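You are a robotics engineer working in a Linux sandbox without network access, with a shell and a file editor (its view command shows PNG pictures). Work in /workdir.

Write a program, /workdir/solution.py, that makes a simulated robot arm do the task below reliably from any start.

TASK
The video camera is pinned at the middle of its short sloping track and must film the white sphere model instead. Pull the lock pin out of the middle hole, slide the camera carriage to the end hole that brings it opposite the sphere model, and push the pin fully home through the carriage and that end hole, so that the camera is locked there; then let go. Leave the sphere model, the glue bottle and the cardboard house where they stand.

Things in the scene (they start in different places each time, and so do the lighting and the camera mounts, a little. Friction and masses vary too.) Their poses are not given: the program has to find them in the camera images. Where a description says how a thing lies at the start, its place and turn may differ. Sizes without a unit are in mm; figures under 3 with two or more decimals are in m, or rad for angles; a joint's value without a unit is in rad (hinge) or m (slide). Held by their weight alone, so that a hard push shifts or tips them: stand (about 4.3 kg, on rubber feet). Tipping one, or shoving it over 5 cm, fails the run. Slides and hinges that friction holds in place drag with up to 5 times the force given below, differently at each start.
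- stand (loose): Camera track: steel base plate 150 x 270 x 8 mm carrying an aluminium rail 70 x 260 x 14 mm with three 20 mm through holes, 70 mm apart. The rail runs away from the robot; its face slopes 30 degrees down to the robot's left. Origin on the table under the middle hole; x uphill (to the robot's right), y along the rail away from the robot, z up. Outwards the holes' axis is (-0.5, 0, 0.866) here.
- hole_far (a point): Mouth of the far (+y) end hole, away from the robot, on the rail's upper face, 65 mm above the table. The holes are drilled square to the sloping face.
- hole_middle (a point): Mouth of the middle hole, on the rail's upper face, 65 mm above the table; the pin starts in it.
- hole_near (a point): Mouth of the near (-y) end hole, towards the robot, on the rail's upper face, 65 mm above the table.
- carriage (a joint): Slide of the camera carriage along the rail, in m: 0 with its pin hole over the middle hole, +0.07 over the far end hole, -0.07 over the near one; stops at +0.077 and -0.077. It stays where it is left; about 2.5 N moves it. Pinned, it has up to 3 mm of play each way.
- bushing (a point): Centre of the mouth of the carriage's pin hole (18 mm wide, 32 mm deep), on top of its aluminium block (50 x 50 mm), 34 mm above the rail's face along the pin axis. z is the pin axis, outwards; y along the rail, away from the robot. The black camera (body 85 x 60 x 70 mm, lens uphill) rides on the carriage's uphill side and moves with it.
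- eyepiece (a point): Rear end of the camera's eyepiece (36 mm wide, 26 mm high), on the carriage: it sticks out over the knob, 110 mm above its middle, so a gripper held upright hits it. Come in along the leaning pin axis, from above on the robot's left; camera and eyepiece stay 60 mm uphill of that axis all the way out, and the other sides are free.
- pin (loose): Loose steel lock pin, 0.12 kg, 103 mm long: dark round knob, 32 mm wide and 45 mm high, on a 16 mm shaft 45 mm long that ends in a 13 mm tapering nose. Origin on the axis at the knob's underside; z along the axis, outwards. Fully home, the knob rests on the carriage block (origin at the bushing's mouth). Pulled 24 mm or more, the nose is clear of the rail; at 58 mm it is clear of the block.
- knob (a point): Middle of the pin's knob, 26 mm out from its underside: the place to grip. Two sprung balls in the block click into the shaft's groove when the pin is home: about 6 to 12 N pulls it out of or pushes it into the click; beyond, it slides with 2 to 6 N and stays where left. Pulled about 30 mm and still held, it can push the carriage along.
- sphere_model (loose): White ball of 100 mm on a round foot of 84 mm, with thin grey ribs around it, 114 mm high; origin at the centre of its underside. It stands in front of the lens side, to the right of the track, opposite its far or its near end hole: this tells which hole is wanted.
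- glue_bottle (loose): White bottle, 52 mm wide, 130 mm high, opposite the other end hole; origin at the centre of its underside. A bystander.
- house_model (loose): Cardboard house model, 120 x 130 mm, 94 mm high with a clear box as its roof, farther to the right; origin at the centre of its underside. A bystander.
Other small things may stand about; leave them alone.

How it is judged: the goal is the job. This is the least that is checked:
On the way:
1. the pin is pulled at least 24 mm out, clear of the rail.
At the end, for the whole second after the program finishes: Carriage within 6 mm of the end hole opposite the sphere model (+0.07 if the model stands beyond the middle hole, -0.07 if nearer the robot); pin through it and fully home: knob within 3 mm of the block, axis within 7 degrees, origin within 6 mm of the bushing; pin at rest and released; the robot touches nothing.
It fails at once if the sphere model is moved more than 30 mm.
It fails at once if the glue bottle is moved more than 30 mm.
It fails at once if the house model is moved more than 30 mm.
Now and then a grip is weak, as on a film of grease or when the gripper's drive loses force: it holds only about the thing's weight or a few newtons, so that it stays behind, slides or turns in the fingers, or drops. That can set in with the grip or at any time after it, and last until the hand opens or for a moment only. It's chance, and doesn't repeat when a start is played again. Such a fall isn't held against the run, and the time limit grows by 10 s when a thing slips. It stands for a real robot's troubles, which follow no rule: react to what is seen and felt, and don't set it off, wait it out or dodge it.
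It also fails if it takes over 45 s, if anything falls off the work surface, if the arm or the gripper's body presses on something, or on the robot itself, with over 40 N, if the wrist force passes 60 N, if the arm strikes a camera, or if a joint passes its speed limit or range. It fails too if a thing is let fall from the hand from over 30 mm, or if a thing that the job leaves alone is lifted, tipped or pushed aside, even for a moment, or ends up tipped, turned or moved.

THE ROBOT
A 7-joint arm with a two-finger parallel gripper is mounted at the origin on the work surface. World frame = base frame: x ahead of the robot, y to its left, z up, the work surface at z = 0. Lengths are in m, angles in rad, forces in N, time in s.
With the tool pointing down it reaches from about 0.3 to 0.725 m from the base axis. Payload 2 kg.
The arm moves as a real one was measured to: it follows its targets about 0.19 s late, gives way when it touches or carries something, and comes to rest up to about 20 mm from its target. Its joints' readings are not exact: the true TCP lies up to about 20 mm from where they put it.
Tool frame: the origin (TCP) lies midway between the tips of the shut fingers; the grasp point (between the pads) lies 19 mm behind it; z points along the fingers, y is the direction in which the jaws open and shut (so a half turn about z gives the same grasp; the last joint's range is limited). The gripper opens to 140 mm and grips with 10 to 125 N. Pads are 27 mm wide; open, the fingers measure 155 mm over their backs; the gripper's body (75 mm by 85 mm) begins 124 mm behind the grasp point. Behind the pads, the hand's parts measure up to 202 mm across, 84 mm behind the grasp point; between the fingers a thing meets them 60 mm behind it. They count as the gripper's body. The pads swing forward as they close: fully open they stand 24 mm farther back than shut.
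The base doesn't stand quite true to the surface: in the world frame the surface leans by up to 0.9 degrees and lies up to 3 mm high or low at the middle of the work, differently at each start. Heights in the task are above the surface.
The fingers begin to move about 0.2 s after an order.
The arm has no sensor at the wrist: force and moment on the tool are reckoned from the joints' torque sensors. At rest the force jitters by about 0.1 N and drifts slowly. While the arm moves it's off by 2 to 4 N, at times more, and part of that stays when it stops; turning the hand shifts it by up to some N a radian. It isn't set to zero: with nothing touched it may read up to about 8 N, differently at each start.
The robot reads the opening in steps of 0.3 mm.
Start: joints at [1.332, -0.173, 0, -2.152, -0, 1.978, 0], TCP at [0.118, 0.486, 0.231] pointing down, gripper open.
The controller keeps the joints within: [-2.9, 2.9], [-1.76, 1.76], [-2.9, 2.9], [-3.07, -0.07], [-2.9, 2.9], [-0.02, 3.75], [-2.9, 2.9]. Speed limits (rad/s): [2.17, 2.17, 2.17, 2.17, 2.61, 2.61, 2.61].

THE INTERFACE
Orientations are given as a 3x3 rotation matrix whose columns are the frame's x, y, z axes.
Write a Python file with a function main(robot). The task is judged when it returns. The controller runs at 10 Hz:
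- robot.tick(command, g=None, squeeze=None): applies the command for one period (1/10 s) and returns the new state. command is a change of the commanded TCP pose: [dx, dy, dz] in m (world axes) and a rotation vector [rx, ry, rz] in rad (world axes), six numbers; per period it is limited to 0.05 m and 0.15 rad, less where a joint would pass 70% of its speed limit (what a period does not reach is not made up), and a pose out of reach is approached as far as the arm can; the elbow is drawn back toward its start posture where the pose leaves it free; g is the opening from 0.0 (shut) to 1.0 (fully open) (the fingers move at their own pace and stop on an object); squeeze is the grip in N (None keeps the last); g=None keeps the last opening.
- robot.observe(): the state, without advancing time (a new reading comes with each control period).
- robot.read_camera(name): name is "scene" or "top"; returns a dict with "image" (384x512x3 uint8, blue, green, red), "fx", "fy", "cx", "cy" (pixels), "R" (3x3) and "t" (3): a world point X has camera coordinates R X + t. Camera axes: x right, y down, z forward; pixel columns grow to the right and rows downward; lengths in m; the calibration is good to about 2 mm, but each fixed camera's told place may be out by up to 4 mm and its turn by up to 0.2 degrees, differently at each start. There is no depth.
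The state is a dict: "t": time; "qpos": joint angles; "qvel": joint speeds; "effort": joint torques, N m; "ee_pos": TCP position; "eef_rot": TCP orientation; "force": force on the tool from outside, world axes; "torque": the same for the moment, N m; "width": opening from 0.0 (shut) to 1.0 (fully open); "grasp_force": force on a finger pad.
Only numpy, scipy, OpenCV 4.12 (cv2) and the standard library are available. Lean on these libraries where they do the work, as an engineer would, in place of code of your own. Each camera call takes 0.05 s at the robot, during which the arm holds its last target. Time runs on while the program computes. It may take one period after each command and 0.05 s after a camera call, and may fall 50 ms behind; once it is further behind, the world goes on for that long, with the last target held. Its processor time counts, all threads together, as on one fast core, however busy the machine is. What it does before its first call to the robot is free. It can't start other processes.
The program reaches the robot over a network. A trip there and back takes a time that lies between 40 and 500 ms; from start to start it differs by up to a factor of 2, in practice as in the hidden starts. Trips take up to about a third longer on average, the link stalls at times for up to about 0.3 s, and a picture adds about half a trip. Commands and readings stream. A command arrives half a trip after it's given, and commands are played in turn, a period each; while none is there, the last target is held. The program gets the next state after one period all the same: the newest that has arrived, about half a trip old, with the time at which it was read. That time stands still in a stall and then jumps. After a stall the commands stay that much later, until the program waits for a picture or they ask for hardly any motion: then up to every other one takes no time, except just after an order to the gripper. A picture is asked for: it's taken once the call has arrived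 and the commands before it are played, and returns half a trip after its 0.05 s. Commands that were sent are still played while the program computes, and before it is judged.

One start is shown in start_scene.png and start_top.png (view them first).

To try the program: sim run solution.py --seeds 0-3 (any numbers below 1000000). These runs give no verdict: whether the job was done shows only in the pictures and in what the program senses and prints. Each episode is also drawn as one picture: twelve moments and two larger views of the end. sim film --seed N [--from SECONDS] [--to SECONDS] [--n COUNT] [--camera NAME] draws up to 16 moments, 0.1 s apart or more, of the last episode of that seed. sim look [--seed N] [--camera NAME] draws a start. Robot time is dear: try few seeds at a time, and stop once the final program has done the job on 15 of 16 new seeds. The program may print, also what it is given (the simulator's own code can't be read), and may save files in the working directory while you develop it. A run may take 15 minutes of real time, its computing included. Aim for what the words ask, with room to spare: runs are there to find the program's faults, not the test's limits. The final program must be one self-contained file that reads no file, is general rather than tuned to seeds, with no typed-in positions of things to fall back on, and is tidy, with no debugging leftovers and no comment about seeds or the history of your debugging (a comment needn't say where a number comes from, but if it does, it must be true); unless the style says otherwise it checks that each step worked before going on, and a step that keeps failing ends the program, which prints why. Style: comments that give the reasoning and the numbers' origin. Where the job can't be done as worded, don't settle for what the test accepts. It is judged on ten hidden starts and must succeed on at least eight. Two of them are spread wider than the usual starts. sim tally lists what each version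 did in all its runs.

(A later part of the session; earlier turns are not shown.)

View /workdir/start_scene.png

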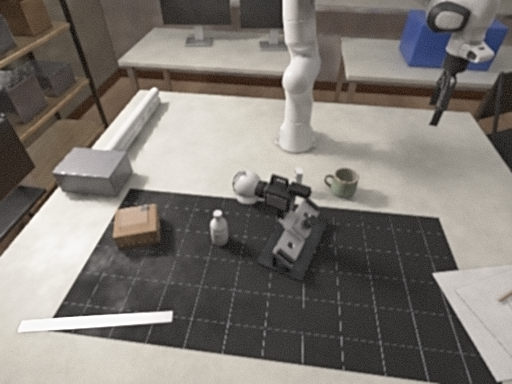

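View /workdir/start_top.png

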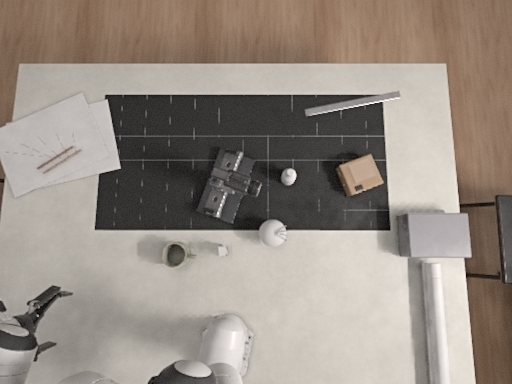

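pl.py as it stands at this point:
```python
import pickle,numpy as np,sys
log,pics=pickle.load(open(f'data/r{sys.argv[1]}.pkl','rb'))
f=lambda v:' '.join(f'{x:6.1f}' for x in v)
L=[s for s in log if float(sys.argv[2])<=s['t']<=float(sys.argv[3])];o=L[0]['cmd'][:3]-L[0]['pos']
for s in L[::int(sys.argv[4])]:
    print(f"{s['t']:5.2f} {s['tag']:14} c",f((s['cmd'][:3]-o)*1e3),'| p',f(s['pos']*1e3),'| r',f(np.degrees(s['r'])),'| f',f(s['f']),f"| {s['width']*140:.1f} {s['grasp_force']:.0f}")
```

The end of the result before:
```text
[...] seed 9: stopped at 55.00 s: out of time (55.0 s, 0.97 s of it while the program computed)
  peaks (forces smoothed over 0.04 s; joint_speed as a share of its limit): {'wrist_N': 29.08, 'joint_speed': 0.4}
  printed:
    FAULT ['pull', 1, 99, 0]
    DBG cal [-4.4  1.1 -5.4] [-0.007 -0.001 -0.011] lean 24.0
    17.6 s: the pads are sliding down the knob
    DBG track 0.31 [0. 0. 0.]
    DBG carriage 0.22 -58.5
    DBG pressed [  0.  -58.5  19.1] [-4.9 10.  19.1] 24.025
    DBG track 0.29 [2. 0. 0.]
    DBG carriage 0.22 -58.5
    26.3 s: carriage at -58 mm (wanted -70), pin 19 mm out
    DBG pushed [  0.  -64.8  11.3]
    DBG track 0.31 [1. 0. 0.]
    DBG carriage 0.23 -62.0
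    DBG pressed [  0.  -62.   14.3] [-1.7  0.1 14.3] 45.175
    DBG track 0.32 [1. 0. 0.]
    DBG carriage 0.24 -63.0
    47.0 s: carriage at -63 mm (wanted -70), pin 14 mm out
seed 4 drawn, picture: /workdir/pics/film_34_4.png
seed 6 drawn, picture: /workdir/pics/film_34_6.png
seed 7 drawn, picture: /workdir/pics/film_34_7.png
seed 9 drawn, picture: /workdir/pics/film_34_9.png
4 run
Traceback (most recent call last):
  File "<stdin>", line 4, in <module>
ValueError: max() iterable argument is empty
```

```bash
cd /workdir; cat > st.py <<'E'
import pickle,numpy as np,glob,sys
for f in [f'data/r{i}.pkl' for i in sys.argv[1:]]:
    L=pickle.load(open(f,'rb'))[0];v=[abs(b['pos'][1]-a['pos'][1])/(b['t']-a['t']) for a,b in zip(L,L[1:]) if b['tag']=='slide' and b['t']>a['t']+.07]
    if not v: continue
    print(f,'vmax',round(max(v),3),'fy',round(max(abs(s['f'][1]) for s in L if s['tag']=='slide'),1),'pull',round(max(-s['f'][2] for s in L if s['tag']=='pull'),1),'z',np.round([g(s['pos'][2]*1e3 for s in L if s['tag']=='slide')-[s for s in L if s['tag']=='pull'][0]['pos'][2]*1e3 for g in(min,max)],1),'free',round(max(np.linalg.norm(s['f']) for s in L if s['tag']=='calibrate_hand'),1))
E
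python3 st.py 1 2 4 5 6 7 9 10 15; grep -c velocity ctl.py; python3 pl.py 9 9.5 18 2|cut -c1-16,46-;python3 pl.py 9 28 40 2
```

```bash
cd /workdir; python3 pl.py 6 13 19 2|cut -c1-16,46-;python3 pl.py 7 16 20 1|cut -c1-16,46-
```

```text
data/r1.pkl vmax 0.047 fy 13.2 pull 9.5 z [29.6 31.4] free 5.1
data/r2.pkl vmax 0.047 fy 5.9 pull 9.5 z [30.2 30.3] free 3.1
data/r4.pkl vmax 0.047 fy 9.8 pull 8.4 z [32.1 32.4] free 5.4
data/r5.pkl vmax 0.04 fy 11.1 pull 9.7 z [29.6 30.7] free 3.6
data/r6.pkl vmax 0.094 fy 11.6 pull 8.6 z [27.  34.8] free 5.6
data/r7.pkl vmax 0.107 fy 13.9 pull 9.1 z [29.1 32.4] free 3.2
data/r9.pkl vmax 0.048 fy 7.1 pull 9.4 z [26.5 33.3] free 2.8
data/r10.pkl vmax 0.041 fy 11.9 pull 8.5 z [30.8 32.3] free 2.8
data/r15.pkl vmax 0.044 fy 9.9 pull 10.4 z [30.1 33.7] free 3.6
0
 9.55 set_jaws   p    0.5   -0.3   64.7 | r    0.0   -0.1    0.1 | f    4.6   -1.4    3.2 | 31.6 7
 9.75 set_jaws   p    1.5    0.8   65.5 | r    0.2   -0.2    0.1 | f    1.9   -5.0    2.2 | 26.5 118
 9.95 pull       p    1.5    0.8   65.5 | r    0.2   -0.2    0.1 | f    2.0   -4.9    2.1 | 26.5 120
10.15 pull       p    1.6    0.9   65.5 | r    0.2   -0.2    0.0 | f    1.4   -2.4   -1.2 | 31.6 120
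10.35 pull       p    1.5    1.8   66.5 | r    0.3   -0.1    0.0 | f    1.5   -1.5   -2.6 | 31.6 120
10.55 pull       p    1.6    2.4   67.3 | r    0.3   -0.1   -0.0 | f    1.3   -1.6   -4.4 | 31.6 120
10.75 pull       p    1.7    2.0   68.3 | r    0.1   -0.1   -0.3 | f    1.2   -0.7   -7.2 | 31.6 120
10.95 pull       p    1.7    2.1   68.8 | r    0.1   -0.1   -0.4 | f    1.3   -0.3   -8.8 | 31.6 120
11.15 pull       p    1.1    3.4   72.0 | r    0.2    0.0   -0.5 | f    1.7   -1.3   -8.0 | 31.6 120
11.34 pull       p    1.4    5.2   80.1 | r    0.1    0.0   -1.1 | f    2.7   -1.9   -6.5 | 31.6 120
11.55 pull       p    1.4    5.7   87.8 | r   -0.0    0.0   -1.0 | f    2.3   -1.7   -5.8 | 31.6 120
11.75 pull       p    1.5    7.1   96.0 | r    0.4    0.1   -0.5 | f    2.6   -1.8   -5.8 | 31.6 120
11.95 relax      p    1.6    7.4   99.2 | r    0.6    0.2   -0.3 | f    2.7   -1.1   -4.6 | 31.9 120
12.15 relax      p    2.3    7.6   98.9 | r    0.6    0.1   -0.4 | f    2.1   -0.5   -0.9 | 31.6 120
12.35 relax      p    2.3    7.9   98.8 | r    0.6    0.1   -0.5 | f    0.8    0.3    1.1 | 31.6 120
12.55 slide      p    2.3    8.0   98.8 | r    0.6    0.1   -0.5 | f    1.2    0.0    1.3 | 31.6 120
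12.75 slide      p    2.3    8.0   98.8 | r    0.6    0.1   -0.5 | f    1.3    0.0    1.6 | 31.6 120
12.95 slide      p    2.0    7.5   98.4 | r    0.6    0.1   -0.4 | f    2.1    0.1    2.5 | 31.6 120
13.15 slide      p    1.4    4.8   95.3 | r    0.5   -0.2   -0.2 | f    2.3    1.1    1.9 | 31.9 120
13.35 slide      p    1.1   -0.1   93.7 | r    0.3   -0.2   -0.0 | f    2.4    0.3    0.9 | 31.9 120
13.55 slide      p    1.5   -7.4   92.6 | r    0.1   -0.1   -0.0 | f    1.9    1.8    0.0 | 31.9 120
13.75 slide      p    1.9  -14.4   92.0 | r    0.0   -0.0   -0.1 | f    2.0    4.6   -2.6 | 31.9 120
13.95 slide      p    1.6  -18.3   92.0 | r    0.0    0.0   -0.0 | f    3.0    5.9   -2.2 | 31.9 120
14.15 slide      p    1.6  -24.1   92.0 | r   -0.1    0.1    0.1 | f    3.0    6.1   -2.3 | 31.9 120
14.35 slide      p    1.5  -32.6   92.1 | r   -0.1    0.2    0.1 | f    2.8    5.8   -3.5 | 31.9 120
14.55 slide      p    1.3  -42.0   92.1 | r   -0.3    0.1    0.1 | f    3.2    5.9   -3.6 | 31.9 120
14.75 slide      p    1.2  -50.7   92.2 | r   -0.5   -0.0    0.1 | f    3.8    6.0   -4.6 | 31.9 120
14.95 slide      p    1.1  -59.7   92.2 | r   -0.5   -0.0    0.1 | f    3.4    5.6   -5.3 | 31.9 120
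15.15 slide      p    1.0  -66.8   92.3 | r   -0.5   -0.0    0.1 | f    2.7    5.8   -5.3 | 31.9 120
15.35 relax      p    0.9  -69.9   92.4 | r   -0.5   -0.0    0.1 | f    2.7    5.3   -6.5 | 31.9 120
15.55 relax      p    1.6  -70.1   92.2 | r   -0.5   -0.1    0.0 | f    1.5    4.1   -4.2 | 31.9 120
15.75 relax      p    2.1  -67.7   92.5 | r   -0.4    0.1   -0.1 | f    0.1    1.0    0.7 | 31.9 120
15.95 push       p    1.9  -67.5   92.5 | r   -0.4    0.1   -0.1 | f    0.0    0.1    1.3 | 31.9 120
16.15 push       p    2.0  -67.3   92.3 | r   -0.3    0.0   -0.0 | f   -0.1   -0.5    1.7 | 31.9 120
16.35 push       p    2.1  -64.1   90.0 | r    0.2   -0.2   -0.1 | f    0.7   -1.5    2.8 | 31.6 120
16.55 push       p    1.9  -60.6   87.5 | r    0.8   -0.2   -0.1 | f    0.9   -1.7    6.4 | 31.6 120
16.75 push       p    1.9  -59.9   86.9 | r    1.0   -0.1   -0.1 | f    1.9   -1.8    9.2 | 31.9 120
16.95 push       p    1.9  -59.9   85.1 | r    1.2   -0.1   -0.1 | f    2.1   -1.0   11.8 | 31.9 120
17.14 push       p    2.3  -62.4   78.7 | r    0.9   -0.0   -0.0 | f    1.1    0.0   10.9 | 31.9 120
17.34 push       p    2.2  -64.9   71.4 | r    0.6    0.0   -0.0 | f    1.8   -0.7   12.3 | 31.9 120
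17.55 push       p    1.7  -66.0   62.6 | r    0.7   -0.0   -0.0 | f    2.0   -0.3   13.1 | 31.9 120
17.75 relax      p    1.5  -68.2   52.8 | r    0.1   -0.1    0.0 | f    2.1   -1.7   14.6 | 31.9 120
17.95 relax      p    1.3  -68.0   53.2 | r    0.2   -0.1   -0.0 | f    2.5   -4.7   17.1 | 31.6 120
28.00 grip           c    4.2  -73.3  105.4 | p    4.2  -73.3  105.4 | r   -0.1   -0.2    0.1 | f   -0.5   -0.9    0.8 | 56.0 0
28.20 grip           c    2.7  -71.3  103.8 | p    3.0  -69.5   92.9 | r   -0.4   -0.1    0.1 | f   -0.0    0.0    0.2 | 56.0 0
28.40 grip           c    3.4  -67.0  103.0 | p    0.2  -68.7   87.2 | r   -0.5    0.0    0.2 | f   -0.2   -0.5    1.3 | 56.0 0
28.60 grip           c    3.7  -64.0  101.2 | p   -0.3  -66.8   87.1 | r   -0.1    0.0    0.2 | f   -0.8   -0.2    0.5 | 56.0 0
28.80 grip           c    3.0  -63.1  100.2 | p    1.0  -63.8   86.1 | r   -0.0    0.1    0.0 | f   -0.3   -0.5    0.5 | 56.0 0
29.00 grip           c    2.7  -61.7  100.1 | p    0.7  -61.9   84.4 | r   -0.1    0.1   -0.0 | f   -0.9   -0.4   -0.6 | 56.0 0
29.20 grip           c    2.8  -61.1  100.0 | p   -0.2  -60.6   83.8 | r   -0.1    0.0    0.1 | f   -0.6    0.1    0.2 | 56.0 0
29.40 set_jaws       c    2.8  -61.1  100.0 | p   -0.2  -59.6   83.7 | r   -0.0   -0.0    0.1 | f    0.2   -0.1    0.3 | 56.0 0
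29.60 set_jaws       c    2.8  -61.1  100.0 | p   -0.0  -59.3   83.7 | r   -0.0   -0.0    0.0 | f    0.8   -0.4    0.4 | 55.1 0
29.80 set_jaws       c    2.8  -61.1  100.0 | p   -0.2  -58.4   84.6 | r    0.1    0.0    0.1 | f    1.5   -3.7    3.8 | 26.5 116
30.00 pull           c    4.6  -66.8  103.0 | p   -0.2  -58.4   84.6 | r    0.1    0.0    0.1 | f    1.4   -6.0    4.5 | 26.5 116
30.20 pull           c    3.3  -62.5  109.0 | p    1.2  -58.7   84.1 | r    0.0   -0.2   -0.1 | f    2.0   -3.7    2.1 | 25.0 120
30.40 pull           c    0.5  -57.4  112.2 | p    1.6  -58.4   84.2 | r    0.0   -0.2   -0.1 | f    0.2   -2.4    0.2 | 25.0 120
30.60 pull           c    1.6  -62.3  116.8 | p    1.7  -58.4   84.3 | r    0.0   -0.2   -0.1 | f   -0.1   -2.6   -0.8 | 25.0 120
30.80 pull           c    0.3  -59.6  121.9 | p    1.5  -58.3   84.5 | r   -0.1   -0.0   -0.2 | f    0.9   -2.3   -2.4 | 25.0 120
31.00 pull           c   -1.0  -58.1  125.3 | p    1.6  -58.2   84.8 | r   -0.1    0.0   -0.3 | f    1.1   -1.8   -4.4 | 25.0 119
31.20 pull           c   -0.7  -60.6  129.7 | p    1.5  -58.0   85.2 | r   -0.1    0.0   -0.3 | f    0.9   -2.9   -4.5 | 25.0 119
31.40 pull           c   -1.8  -58.8  133.7 | p    1.4  -57.7   87.4 | r   -0.2    0.1   -0.6 | f    1.7   -3.5   -4.7 | 25.0 119
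31.60 pull           c   -2.0  -60.3  134.7 | p    0.9  -56.8   92.0 | r   -0.1   -0.0   -0.8 | f    3.1   -4.3   -3.9 | 25.0 119
31.80 pull           c   -2.0  -61.3  135.8 | p    0.7  -56.8   93.2 | r   -0.1   -0.1   -0.8 | f    3.0   -4.2   -4.4 | 25.0 120
32.00 pull           c   -2.8  -60.3  137.5 | p    0.8  -56.6   95.1 | r   -0.1   -0.1   -0.7 | f    2.7   -3.2   -4.7 | 25.0 119
32.20 relax          c    0.7  -59.1  125.4 | p    1.0  -55.8  100.7 | r    0.3    0.0   -0.5 | f    3.9   -4.5   -1.8 | 25.0 120
32.40 relax          c    4.3  -57.2  113.4 | p    1.0  -55.9  102.4 | r    0.4    0.0   -0.4 | f    2.4   -4.3   -1.1 | 25.0 120
32.60 relax          c    4.3  -57.2  113.4 | p    1.8  -56.3   98.3 | r    0.1   -0.1   -0.5 | f    1.1   -3.1    1.3 | 25.0 120
32.79 slide          c    3.7  -61.2  116.5 | p    1.9  -56.4   97.6 | r    0.0   -0.2   -0.6 | f    1.5   -3.2    2.4 | 25.0 120
33.00 slide          c    2.7  -68.5  113.4 | p    1.9  -56.3   97.6 | r    0.1   -0.2   -0.6 | f    1.3   -3.4    2.1 | 25.0 119
33.20 slide          c    2.4  -70.9  113.0 | p    1.8  -56.4   97.4 | r    0.1   -0.2   -0.5 | f    2.1   -3.0    3.5 | 25.0 120
33.40 slide          c    1.5  -76.5  113.1 | p    1.7  -56.6   97.4 | r    0.1   -0.2   -0.5 | f    2.0   -2.3    2.8 | 25.0 120
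33.60 slide          c    0.8  -81.8  111.2 | p    1.6  -57.6   97.5 | r    0.3   -0.3   -0.2 | f    1.9    0.3    2.3 | 25.0 120
33.80 slide          c    0.3  -84.4  109.8 | p    1.5  -59.3   97.6 | r    0.5   -0.2   -0.1 | f    2.2    1.5    2.7 | 25.0 120
34.00 slide          c   -0.4  -88.4  110.7 | p    1.7  -59.9   97.8 | r    0.5   -0.2   -0.1 | f    2.0    2.3    1.9 | 25.0 120
34.20 slide          c   -1.2  -92.2  108.1 | p    1.6  -60.6   97.9 | r    0.6   -0.2   -0.0 | f    2.4    4.4    0.2 | 25.0 120
34.40 slide          c   -1.8  -94.7  106.8 | p    1.6  -61.6   97.8 | r    0.6   -0.1    0.1 | f    2.3    5.7    0.6 | 25.0 120
34.60 slide          c   -2.3  -97.9  108.4 | p    1.5  -62.0   97.8 | r    0.6   -0.2    0.1 | f    2.4    5.8    1.2 | 25.0 120
34.80 slide          c   -3.0 -100.5  106.0 | p    1.5  -64.1   97.9 | r    0.6   -0.1    0.1 | f    2.8    6.1    1.1 | 25.0 120
35.00 slide          c   -3.6 -101.2  105.2 | p    1.5  -66.6   97.8 | r    0.6   -0.1    0.2 | f    2.8    7.1    1.1 | 25.0 120
35.20 slide          c   -4.0 -102.5  106.3 | p    1.5  -67.0   97.8 | r    0.6   -0.1    0.2 | f    3.8    6.4    1.4 | 25.0 120
35.40 slide          c   -4.5 -104.2  105.0 | p    1.4  -67.2   97.8 | r    0.6   -0.1    0.1 | f    4.1    6.1    1.3 | 25.0 120
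35.60 slide          c   -4.4 -104.7  105.1 | p    1.4  -68.1   97.8 | r    0.6   -0.1    0.1 | f    4.5    5.6    1.9 | 25.0 120
35.80 slide          c   -4.5 -105.6  104.7 | p    1.4  -68.2   97.8 | r    0.6   -0.1    0.1 | f    4.4    5.7    2.0 | 25.0 120
36.00 slide          c   -4.4 -106.6  104.1 | p    1.4  -68.4   97.8 | r    0.6   -0.1    0.1 | f    4.2    5.3    1.9 | 25.0 120
36.20 slide          c   -4.4 -107.2  104.0 | p    1.4  -68.5   97.8 | r    0.6   -0.1    0.1 | f    4.1    5.5    2.1 | 25.0 120
36.40 slide          c   -4.4 -108.0  103.2 | p    1.4  -68.7   97.8 | r    0.5   -0.0    0.1 | f    4.5    5.2    2.5 | 25.0 120
36.60 relax          c   -1.4  -95.6  106.9 | p    1.5  -69.2   97.8 | r    0.4    0.0    0.0 | f    4.6    5.0    3.2 | 25.0 120
36.80 relax          c    4.6  -70.1  114.0 | p    1.7  -69.3   97.8 | r    0.4    0.1   -0.0 | f    3.5    4.5    2.1 | 25.0 120
37.00 relax          c    4.6  -70.1  114.0 | p    2.2  -67.9   98.5 | r    0.6    0.1   -0.1 | f   -0.0    1.5    1.1 | 25.0 120
37.20 relax          c    4.6  -70.1  114.0 | p    2.2  -67.9   98.5 | r    0.6    0.1   -0.1 | f   -0.2   -1.0    2.1 | 25.0 120
37.40 push           c    3.2  -72.9  105.0 | p    2.2  -67.9   98.5 | r    0.6    0.1   -0.1 | f   -0.1   -1.0    2.2 | 25.0 120
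37.60 push           c    2.8  -73.4   96.0 | p    2.1  -67.8   98.0 | r    0.6    0.0   -0.0 | f    0.3   -0.7    4.4 | 25.0 120
37.80 push           c    2.9  -76.2   87.0 | p    1.8  -66.3   96.0 | r    0.8   -0.2   -0.0 | f    0.5   -2.0    7.1 | 25.0 120
38.00 push           c    2.4  -79.1   78.0 | p    1.5  -67.1   91.8 | r    0.5   -0.3   -0.2 | f    1.1   -1.8    6.3 | 25.0 120
38.20 push           c    0.8  -74.3   69.0 | p    1.4  -67.4   81.4 | r   -0.2   -0.5   -0.2 | f    2.0   -3.1    7.7 | 25.0 121
38.40 push           c    2.7  -84.0   60.0 | p    1.1  -64.6   79.1 | r    1.0   -0.5   -0.2 | f    2.2   -6.3   11.9 | 25.0 121
38.60 push           c    2.1  -86.2   51.0 | p    1.1  -64.8   77.9 | r    1.1   -0.4   -0.2 | f    3.4   -6.1   15.8 | 25.0 121
38.80 push           c    3.0  -86.0   42.0 | p    1.3  -64.9   77.6 | r    1.1   -0.4   -0.2 | f    3.3   -6.2   18.3 | 25.0 121
39.00 push           c    4.9  -94.9   33.0 | p    1.4  -64.7   76.8 | r    1.1   -0.3   -0.2 | f    4.2   -9.4   25.6 | 25.0 122
39.20 relax          c    4.7  -80.4   63.1 | p    1.5  -64.9   76.5 | r    1.1   -0.3   -0.2 | f    3.8   -8.3   27.6 | 25.0 122
39.40 relax          c    4.5  -65.9   93.1 | p    1.5  -64.7   77.1 | r    1.1   -0.2   -0.2 | f    2.1   -7.1   19.1 | 25.0 121
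39.60 relax          c    4.5  -65.9   93.1 | p    1.2  -64.6   77.6 | r    1.2   -0.2   -0.2 | f    1.8   -6.3    9.5 | 25.0 121
39.80 relax          c    4.5  -65.9   93.1 | p    1.2  -64.6   77.6 | r    1.2   -0.2   -0.2 | f    1.9   -6.4    7.7 | 25.0 121
40.00 set_jaws       c    4.5  -65.9   93.1 | p    1.2  -64.6   77.6 | r    1.2   -0.2   -0.2 | f    1.9   -6.4    7.7 | 25.0 121
```

```text
13.07 slide      p   -0.2   -0.5   96.4 | r    0.3   -0.1   -1.1 | f    1.0    1.0    0.4 | 26.8 118
13.28 slide      p   -1.1   -1.8   95.1 | r    0.4   -0.4   -0.7 | f    1.6    3.0   -0.0 | 26.8 118
13.47 slide      p   -0.8   -3.8   94.2 | r    0.5   -0.5   -0.4 | f    1.3    6.1   -2.2 | 26.8 118
13.68 slide      p   -0.7   -4.6   94.2 | r    0.7   -0.3   -0.2 | f    2.5    9.9   -4.0 | 26.8 118
13.88 slide      p   -0.5   -6.8   94.3 | r    0.8   -0.2   -0.1 | f    1.9   11.3   -4.3 | 26.8 120
14.08 slide      p   -1.0  -11.7   94.5 | r    0.7   -0.1    0.2 | f    1.6    7.6   -2.3 | 31.6 120
14.28 slide      p   -1.5  -25.9   93.3 | r    0.1   -0.1    0.5 | f    1.7    7.4   -3.1 | 31.9 120
14.47 slide      p   -1.3  -31.8   95.1 | r    0.3    0.2    0.3 | f    1.7   11.0   -4.9 | 26.8 120
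14.68 slide      p   -1.0  -37.4   96.3 | r    0.3    0.5    0.2 | f    2.4   10.7   -4.3 | 26.2 119
14.88 slide      p   -1.4  -41.1   96.4 | r    0.3    0.3    0.2 | f    2.5   11.4   -3.2 | 26.5 119
15.07 slide      p   -1.6  -50.0   96.5 | r    0.2    0.2    0.1 | f    2.2   11.5   -5.2 | 26.2 119
15.28 slide      p   -1.7  -58.4   96.5 | r    0.1    0.1    0.2 | f    2.1   10.8   -5.0 | 26.2 119
15.48 slide      p   -1.9  -64.7   96.6 | r    0.1    0.0    0.2 | f    1.4   11.4   -4.7 | 26.2 119
15.68 slide      p   -1.8  -68.9   98.4 | r    0.3    0.1    0.2 | f    1.6   10.0   -4.1 | 26.5 119
15.88 relax      p   -1.7  -70.9  104.7 | r    0.7    0.2    0.1 | f    1.2    7.9   -0.3 | 26.5 119
16.07 relax      p   -1.7  -72.1  107.5 | r    0.9    0.3    0.2 | f    1.7    7.5   -0.9 | 26.5 119
16.28 relax      p   -1.5  -69.6  105.7 | r    1.0    0.4    0.1 | f    0.6    2.1   -0.2 | 26.5 120
16.48 push       p   -1.0  -68.4  102.6 | r    0.9    0.3    0.1 | f    1.1    0.6    2.2 | 26.5 120
16.68 push       p   -1.0  -68.4  102.5 | r    0.9    0.3    0.1 | f    0.9    0.7    2.2 | 26.5 120
16.88 push       p   -1.0  -68.4  101.9 | r    0.9    0.3    0.1 | f    1.4    0.5    4.3 | 26.5 120
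17.05 push       p   -1.5  -67.9  100.1 | r    0.9    0.3   -0.0 | f    0.6   -0.4    5.9 | 26.5 120
17.28 push       p   -1.5  -67.1   96.8 | r    0.8    0.1   -0.1 | f    0.8   -1.3    8.4 | 26.5 121
17.48 push       p   -1.5  -67.0   96.5 | r    0.8    0.1   -0.1 | f    0.9   -2.9   12.4 | 26.5 121
17.68 push       p   -1.5  -66.9   96.0 | r    0.8    0.1   -0.2 | f    1.2   -3.7   14.2 | 26.5 121
17.88 push       p   -1.4  -66.9   95.3 | r    0.8    0.1   -0.2 | f    1.2   -3.0   17.0 | 26.5 121
18.07 push       p   -1.4  -66.3   94.0 | r    1.0    0.1   -0.1 | f    2.3   -5.7   22.0 | 26.5 122
18.27 relax      p   -1.4  -66.3   93.4 | r    1.1    0.1   -0.1 | f    3.1   -6.9   26.9 | 26.5 122
18.48 relax      p   -1.3  -66.4   92.9 | r    1.1    0.1   -0.1 | f    3.1   -6.0   29.2 | 26.5 122
18.68 relax      p   -1.5  -66.2   93.4 | r    1.1    0.1   -0.1 | f    3.0   -4.1   21.9 | 26.5 122
18.88 relax      p   -1.8  -65.8   94.1 | r    1.2    0.2   -0.2 | f    2.2   -1.3    7.3 | 26.5 120
16.02 slide      p   -1.7    3.0   97.1 | r   -0.0   -0.2   -0.5 | f    2.1   -6.3    0.9 | 27.1 118
16.12 slide      p   -1.5    3.2   96.9 | r   -0.1   -0.2   -0.5 | f    1.9   -7.2    1.9 | 27.1 118
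16.22 slide      p   -1.5    3.8   96.4 | r   -0.1   -0.2   -0.6 | f    1.7   -9.4    2.6 | 27.1 119
16.32 slide      p   -1.5    4.3   95.6 | r   -0.2   -0.2   -0.7 | f    2.3  -11.5    3.4 | 27.1 119
16.42 slide      p   -1.3    4.6   95.2 | r   -0.3   -0.1   -0.7 | f    2.7  -12.3    3.6 | 27.1 119
16.52 slide      p   -1.2    5.2   95.2 | r   -0.3   -0.1   -0.8 | f    2.3  -12.9    3.3 | 27.1 119
16.62 slide      p   -1.1    6.8   95.2 | r   -0.3   -0.1   -0.9 | f    2.2  -13.5    2.8 | 27.1 119
16.72 slide      p   -1.1    9.2   95.2 | r   -0.2   -0.1   -1.1 | f    2.1  -13.6    2.6 | 27.1 119
16.82 slide      p   -0.9   12.5   95.2 | r   -0.3    0.0   -1.3 | f    2.0  -13.1    2.9 | 27.1 119
16.92 slide      p   -0.7   16.4   95.1 | r   -0.3    0.0   -1.4 | f    2.1  -13.1    2.7 | 27.1 119
17.02 slide      p   -0.6   20.1   95.1 | r   -0.4    0.0   -1.4 | f    2.0  -13.4    2.4 | 27.1 119
17.12 slide      p   -0.6   23.5   95.1 | r   -0.4   -0.1   -1.2 | f    1.9  -13.6    2.2 | 27.1 119
17.22 slide      p   -0.5   27.0   95.1 | r   -0.4   -0.1   -1.0 | f    1.6  -13.5    2.9 | 27.1 119
17.32 slide      p   -0.4   30.6   95.1 | r   -0.5   -0.2   -0.8 | f    2.2  -13.4    3.3 | 27.1 119
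17.42 slide      p   -0.4   34.5   95.1 | r   -0.5   -0.2   -0.7 | f    2.4  -13.5    2.7 | 27.1 119
17.52 slide      p   -0.3   38.5   95.1 | r   -0.4   -0.2   -0.6 | f    1.9  -13.0    2.6 | 27.1 120
17.62 slide      p   -0.2   42.3   95.1 | r   -0.4   -0.2   -0.6 | f    1.8  -13.3    3.6 | 27.1 120
17.72 slide      p   -0.2   46.2   95.1 | r   -0.4   -0.2   -0.6 | f    2.2  -13.6    3.1 | 27.1 120
17.82 slide      p   -0.1   50.0   95.0 | r   -0.4   -0.2   -0.6 | f    2.2  -13.9    1.4 | 29.8 120
17.92 slide      p   -0.7   60.7   95.1 | r    0.3    0.1   -0.5 | f    2.0   -9.3    0.1 | 31.9 120
18.02 slide      p    0.7   71.3   93.9 | r    0.6    0.3   -0.6 | f    2.1   -6.3    0.6 | 31.6 120
18.12 relax      p    0.0   75.4   93.7 | r    0.8    0.2   -0.6 | f    2.5   -9.4    1.1 | 31.9 120
18.22 relax      p   -0.8   76.7   93.6 | r    0.8    0.2   -0.5 | f    4.4  -12.1    1.0 | 31.9 120
18.32 relax      p   -0.8   76.6   93.5 | r    0.5    0.1   -0.3 | f    5.2  -12.3    1.7 | 31.9 120
18.42 relax      p   -0.7   76.4   93.5 | r    0.4    0.0   -0.4 | f    4.6  -10.5    2.4 | 31.9 120
18.52 relax      p   -1.1   75.7   93.7 | r    0.4   -0.0   -0.4 | f    4.3   -8.9    2.4 | 31.9 120
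18.62 relax      p   -1.2   75.3   93.8 | r    0.4   -0.1   -0.3 | f    4.3   -7.4    2.0 | 31.9 120
18.72 push       p   -1.2   75.2   93.8 | r    0.4   -0.1   -0.3 | f    4.5   -7.0    1.8 | 31.9 120
18.82 push       p   -1.1   75.2   93.8 | r    0.4   -0.1   -0.3 | f    4.2   -6.9    1.8 | 31.9 120
18.92 push       p   -1.2   75.2   93.8 | r    0.4   -0.2   -0.3 | f    4.2   -6.8    2.0 | 31.9 120
19.02 push       p   -1.1   75.1   93.7 | r    0.4   -0.2   -0.3 | f    4.3   -6.5    2.8 | 31.9 120
19.12 push       p   -1.0   75.0   93.5 | r    0.4   -0.2   -0.3 | f    4.2   -5.7    4.2 | 31.9 120
19.22 push       p   -1.0   75.0   93.4 | r    0.4   -0.2   -0.4 | f    3.9   -5.0    5.8 | 31.9 120
19.32 push       p   -1.0   75.3   93.2 | r    0.5   -0.2   -0.4 | f    3.6   -5.0    8.0 | 31.9 120
19.42 push       p   -0.9   75.4   93.0 | r    0.6   -0.1   -0.4 | f    3.5   -5.5   10.3 | 31.9 120
19.52 push       p   -0.8   75.3   92.9 | r    0.6   -0.1   -0.4 | f    3.4   -5.4   11.8 | 31.9 120
19.62 push       p   -0.8   75.4   92.7 | r    0.7   -0.0   -0.3 | f    3.4   -5.5   13.2 | 31.9 120
19.72 push       p   -0.8   75.4   92.5 | r    0.7    0.1   -0.3 | f    3.6   -5.9   15.0 | 31.9 120
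19.82 push       p   -0.9   75.5   92.3 | r    0.8    0.1   -0.2 | f    3.7   -5.7   16.2 | 31.9 120
19.92 push       p   -1.0   75.9   91.0 | r    0.9    0.2   -0.1 | f    3.9   -5.4   17.0 | 31.9 120
```

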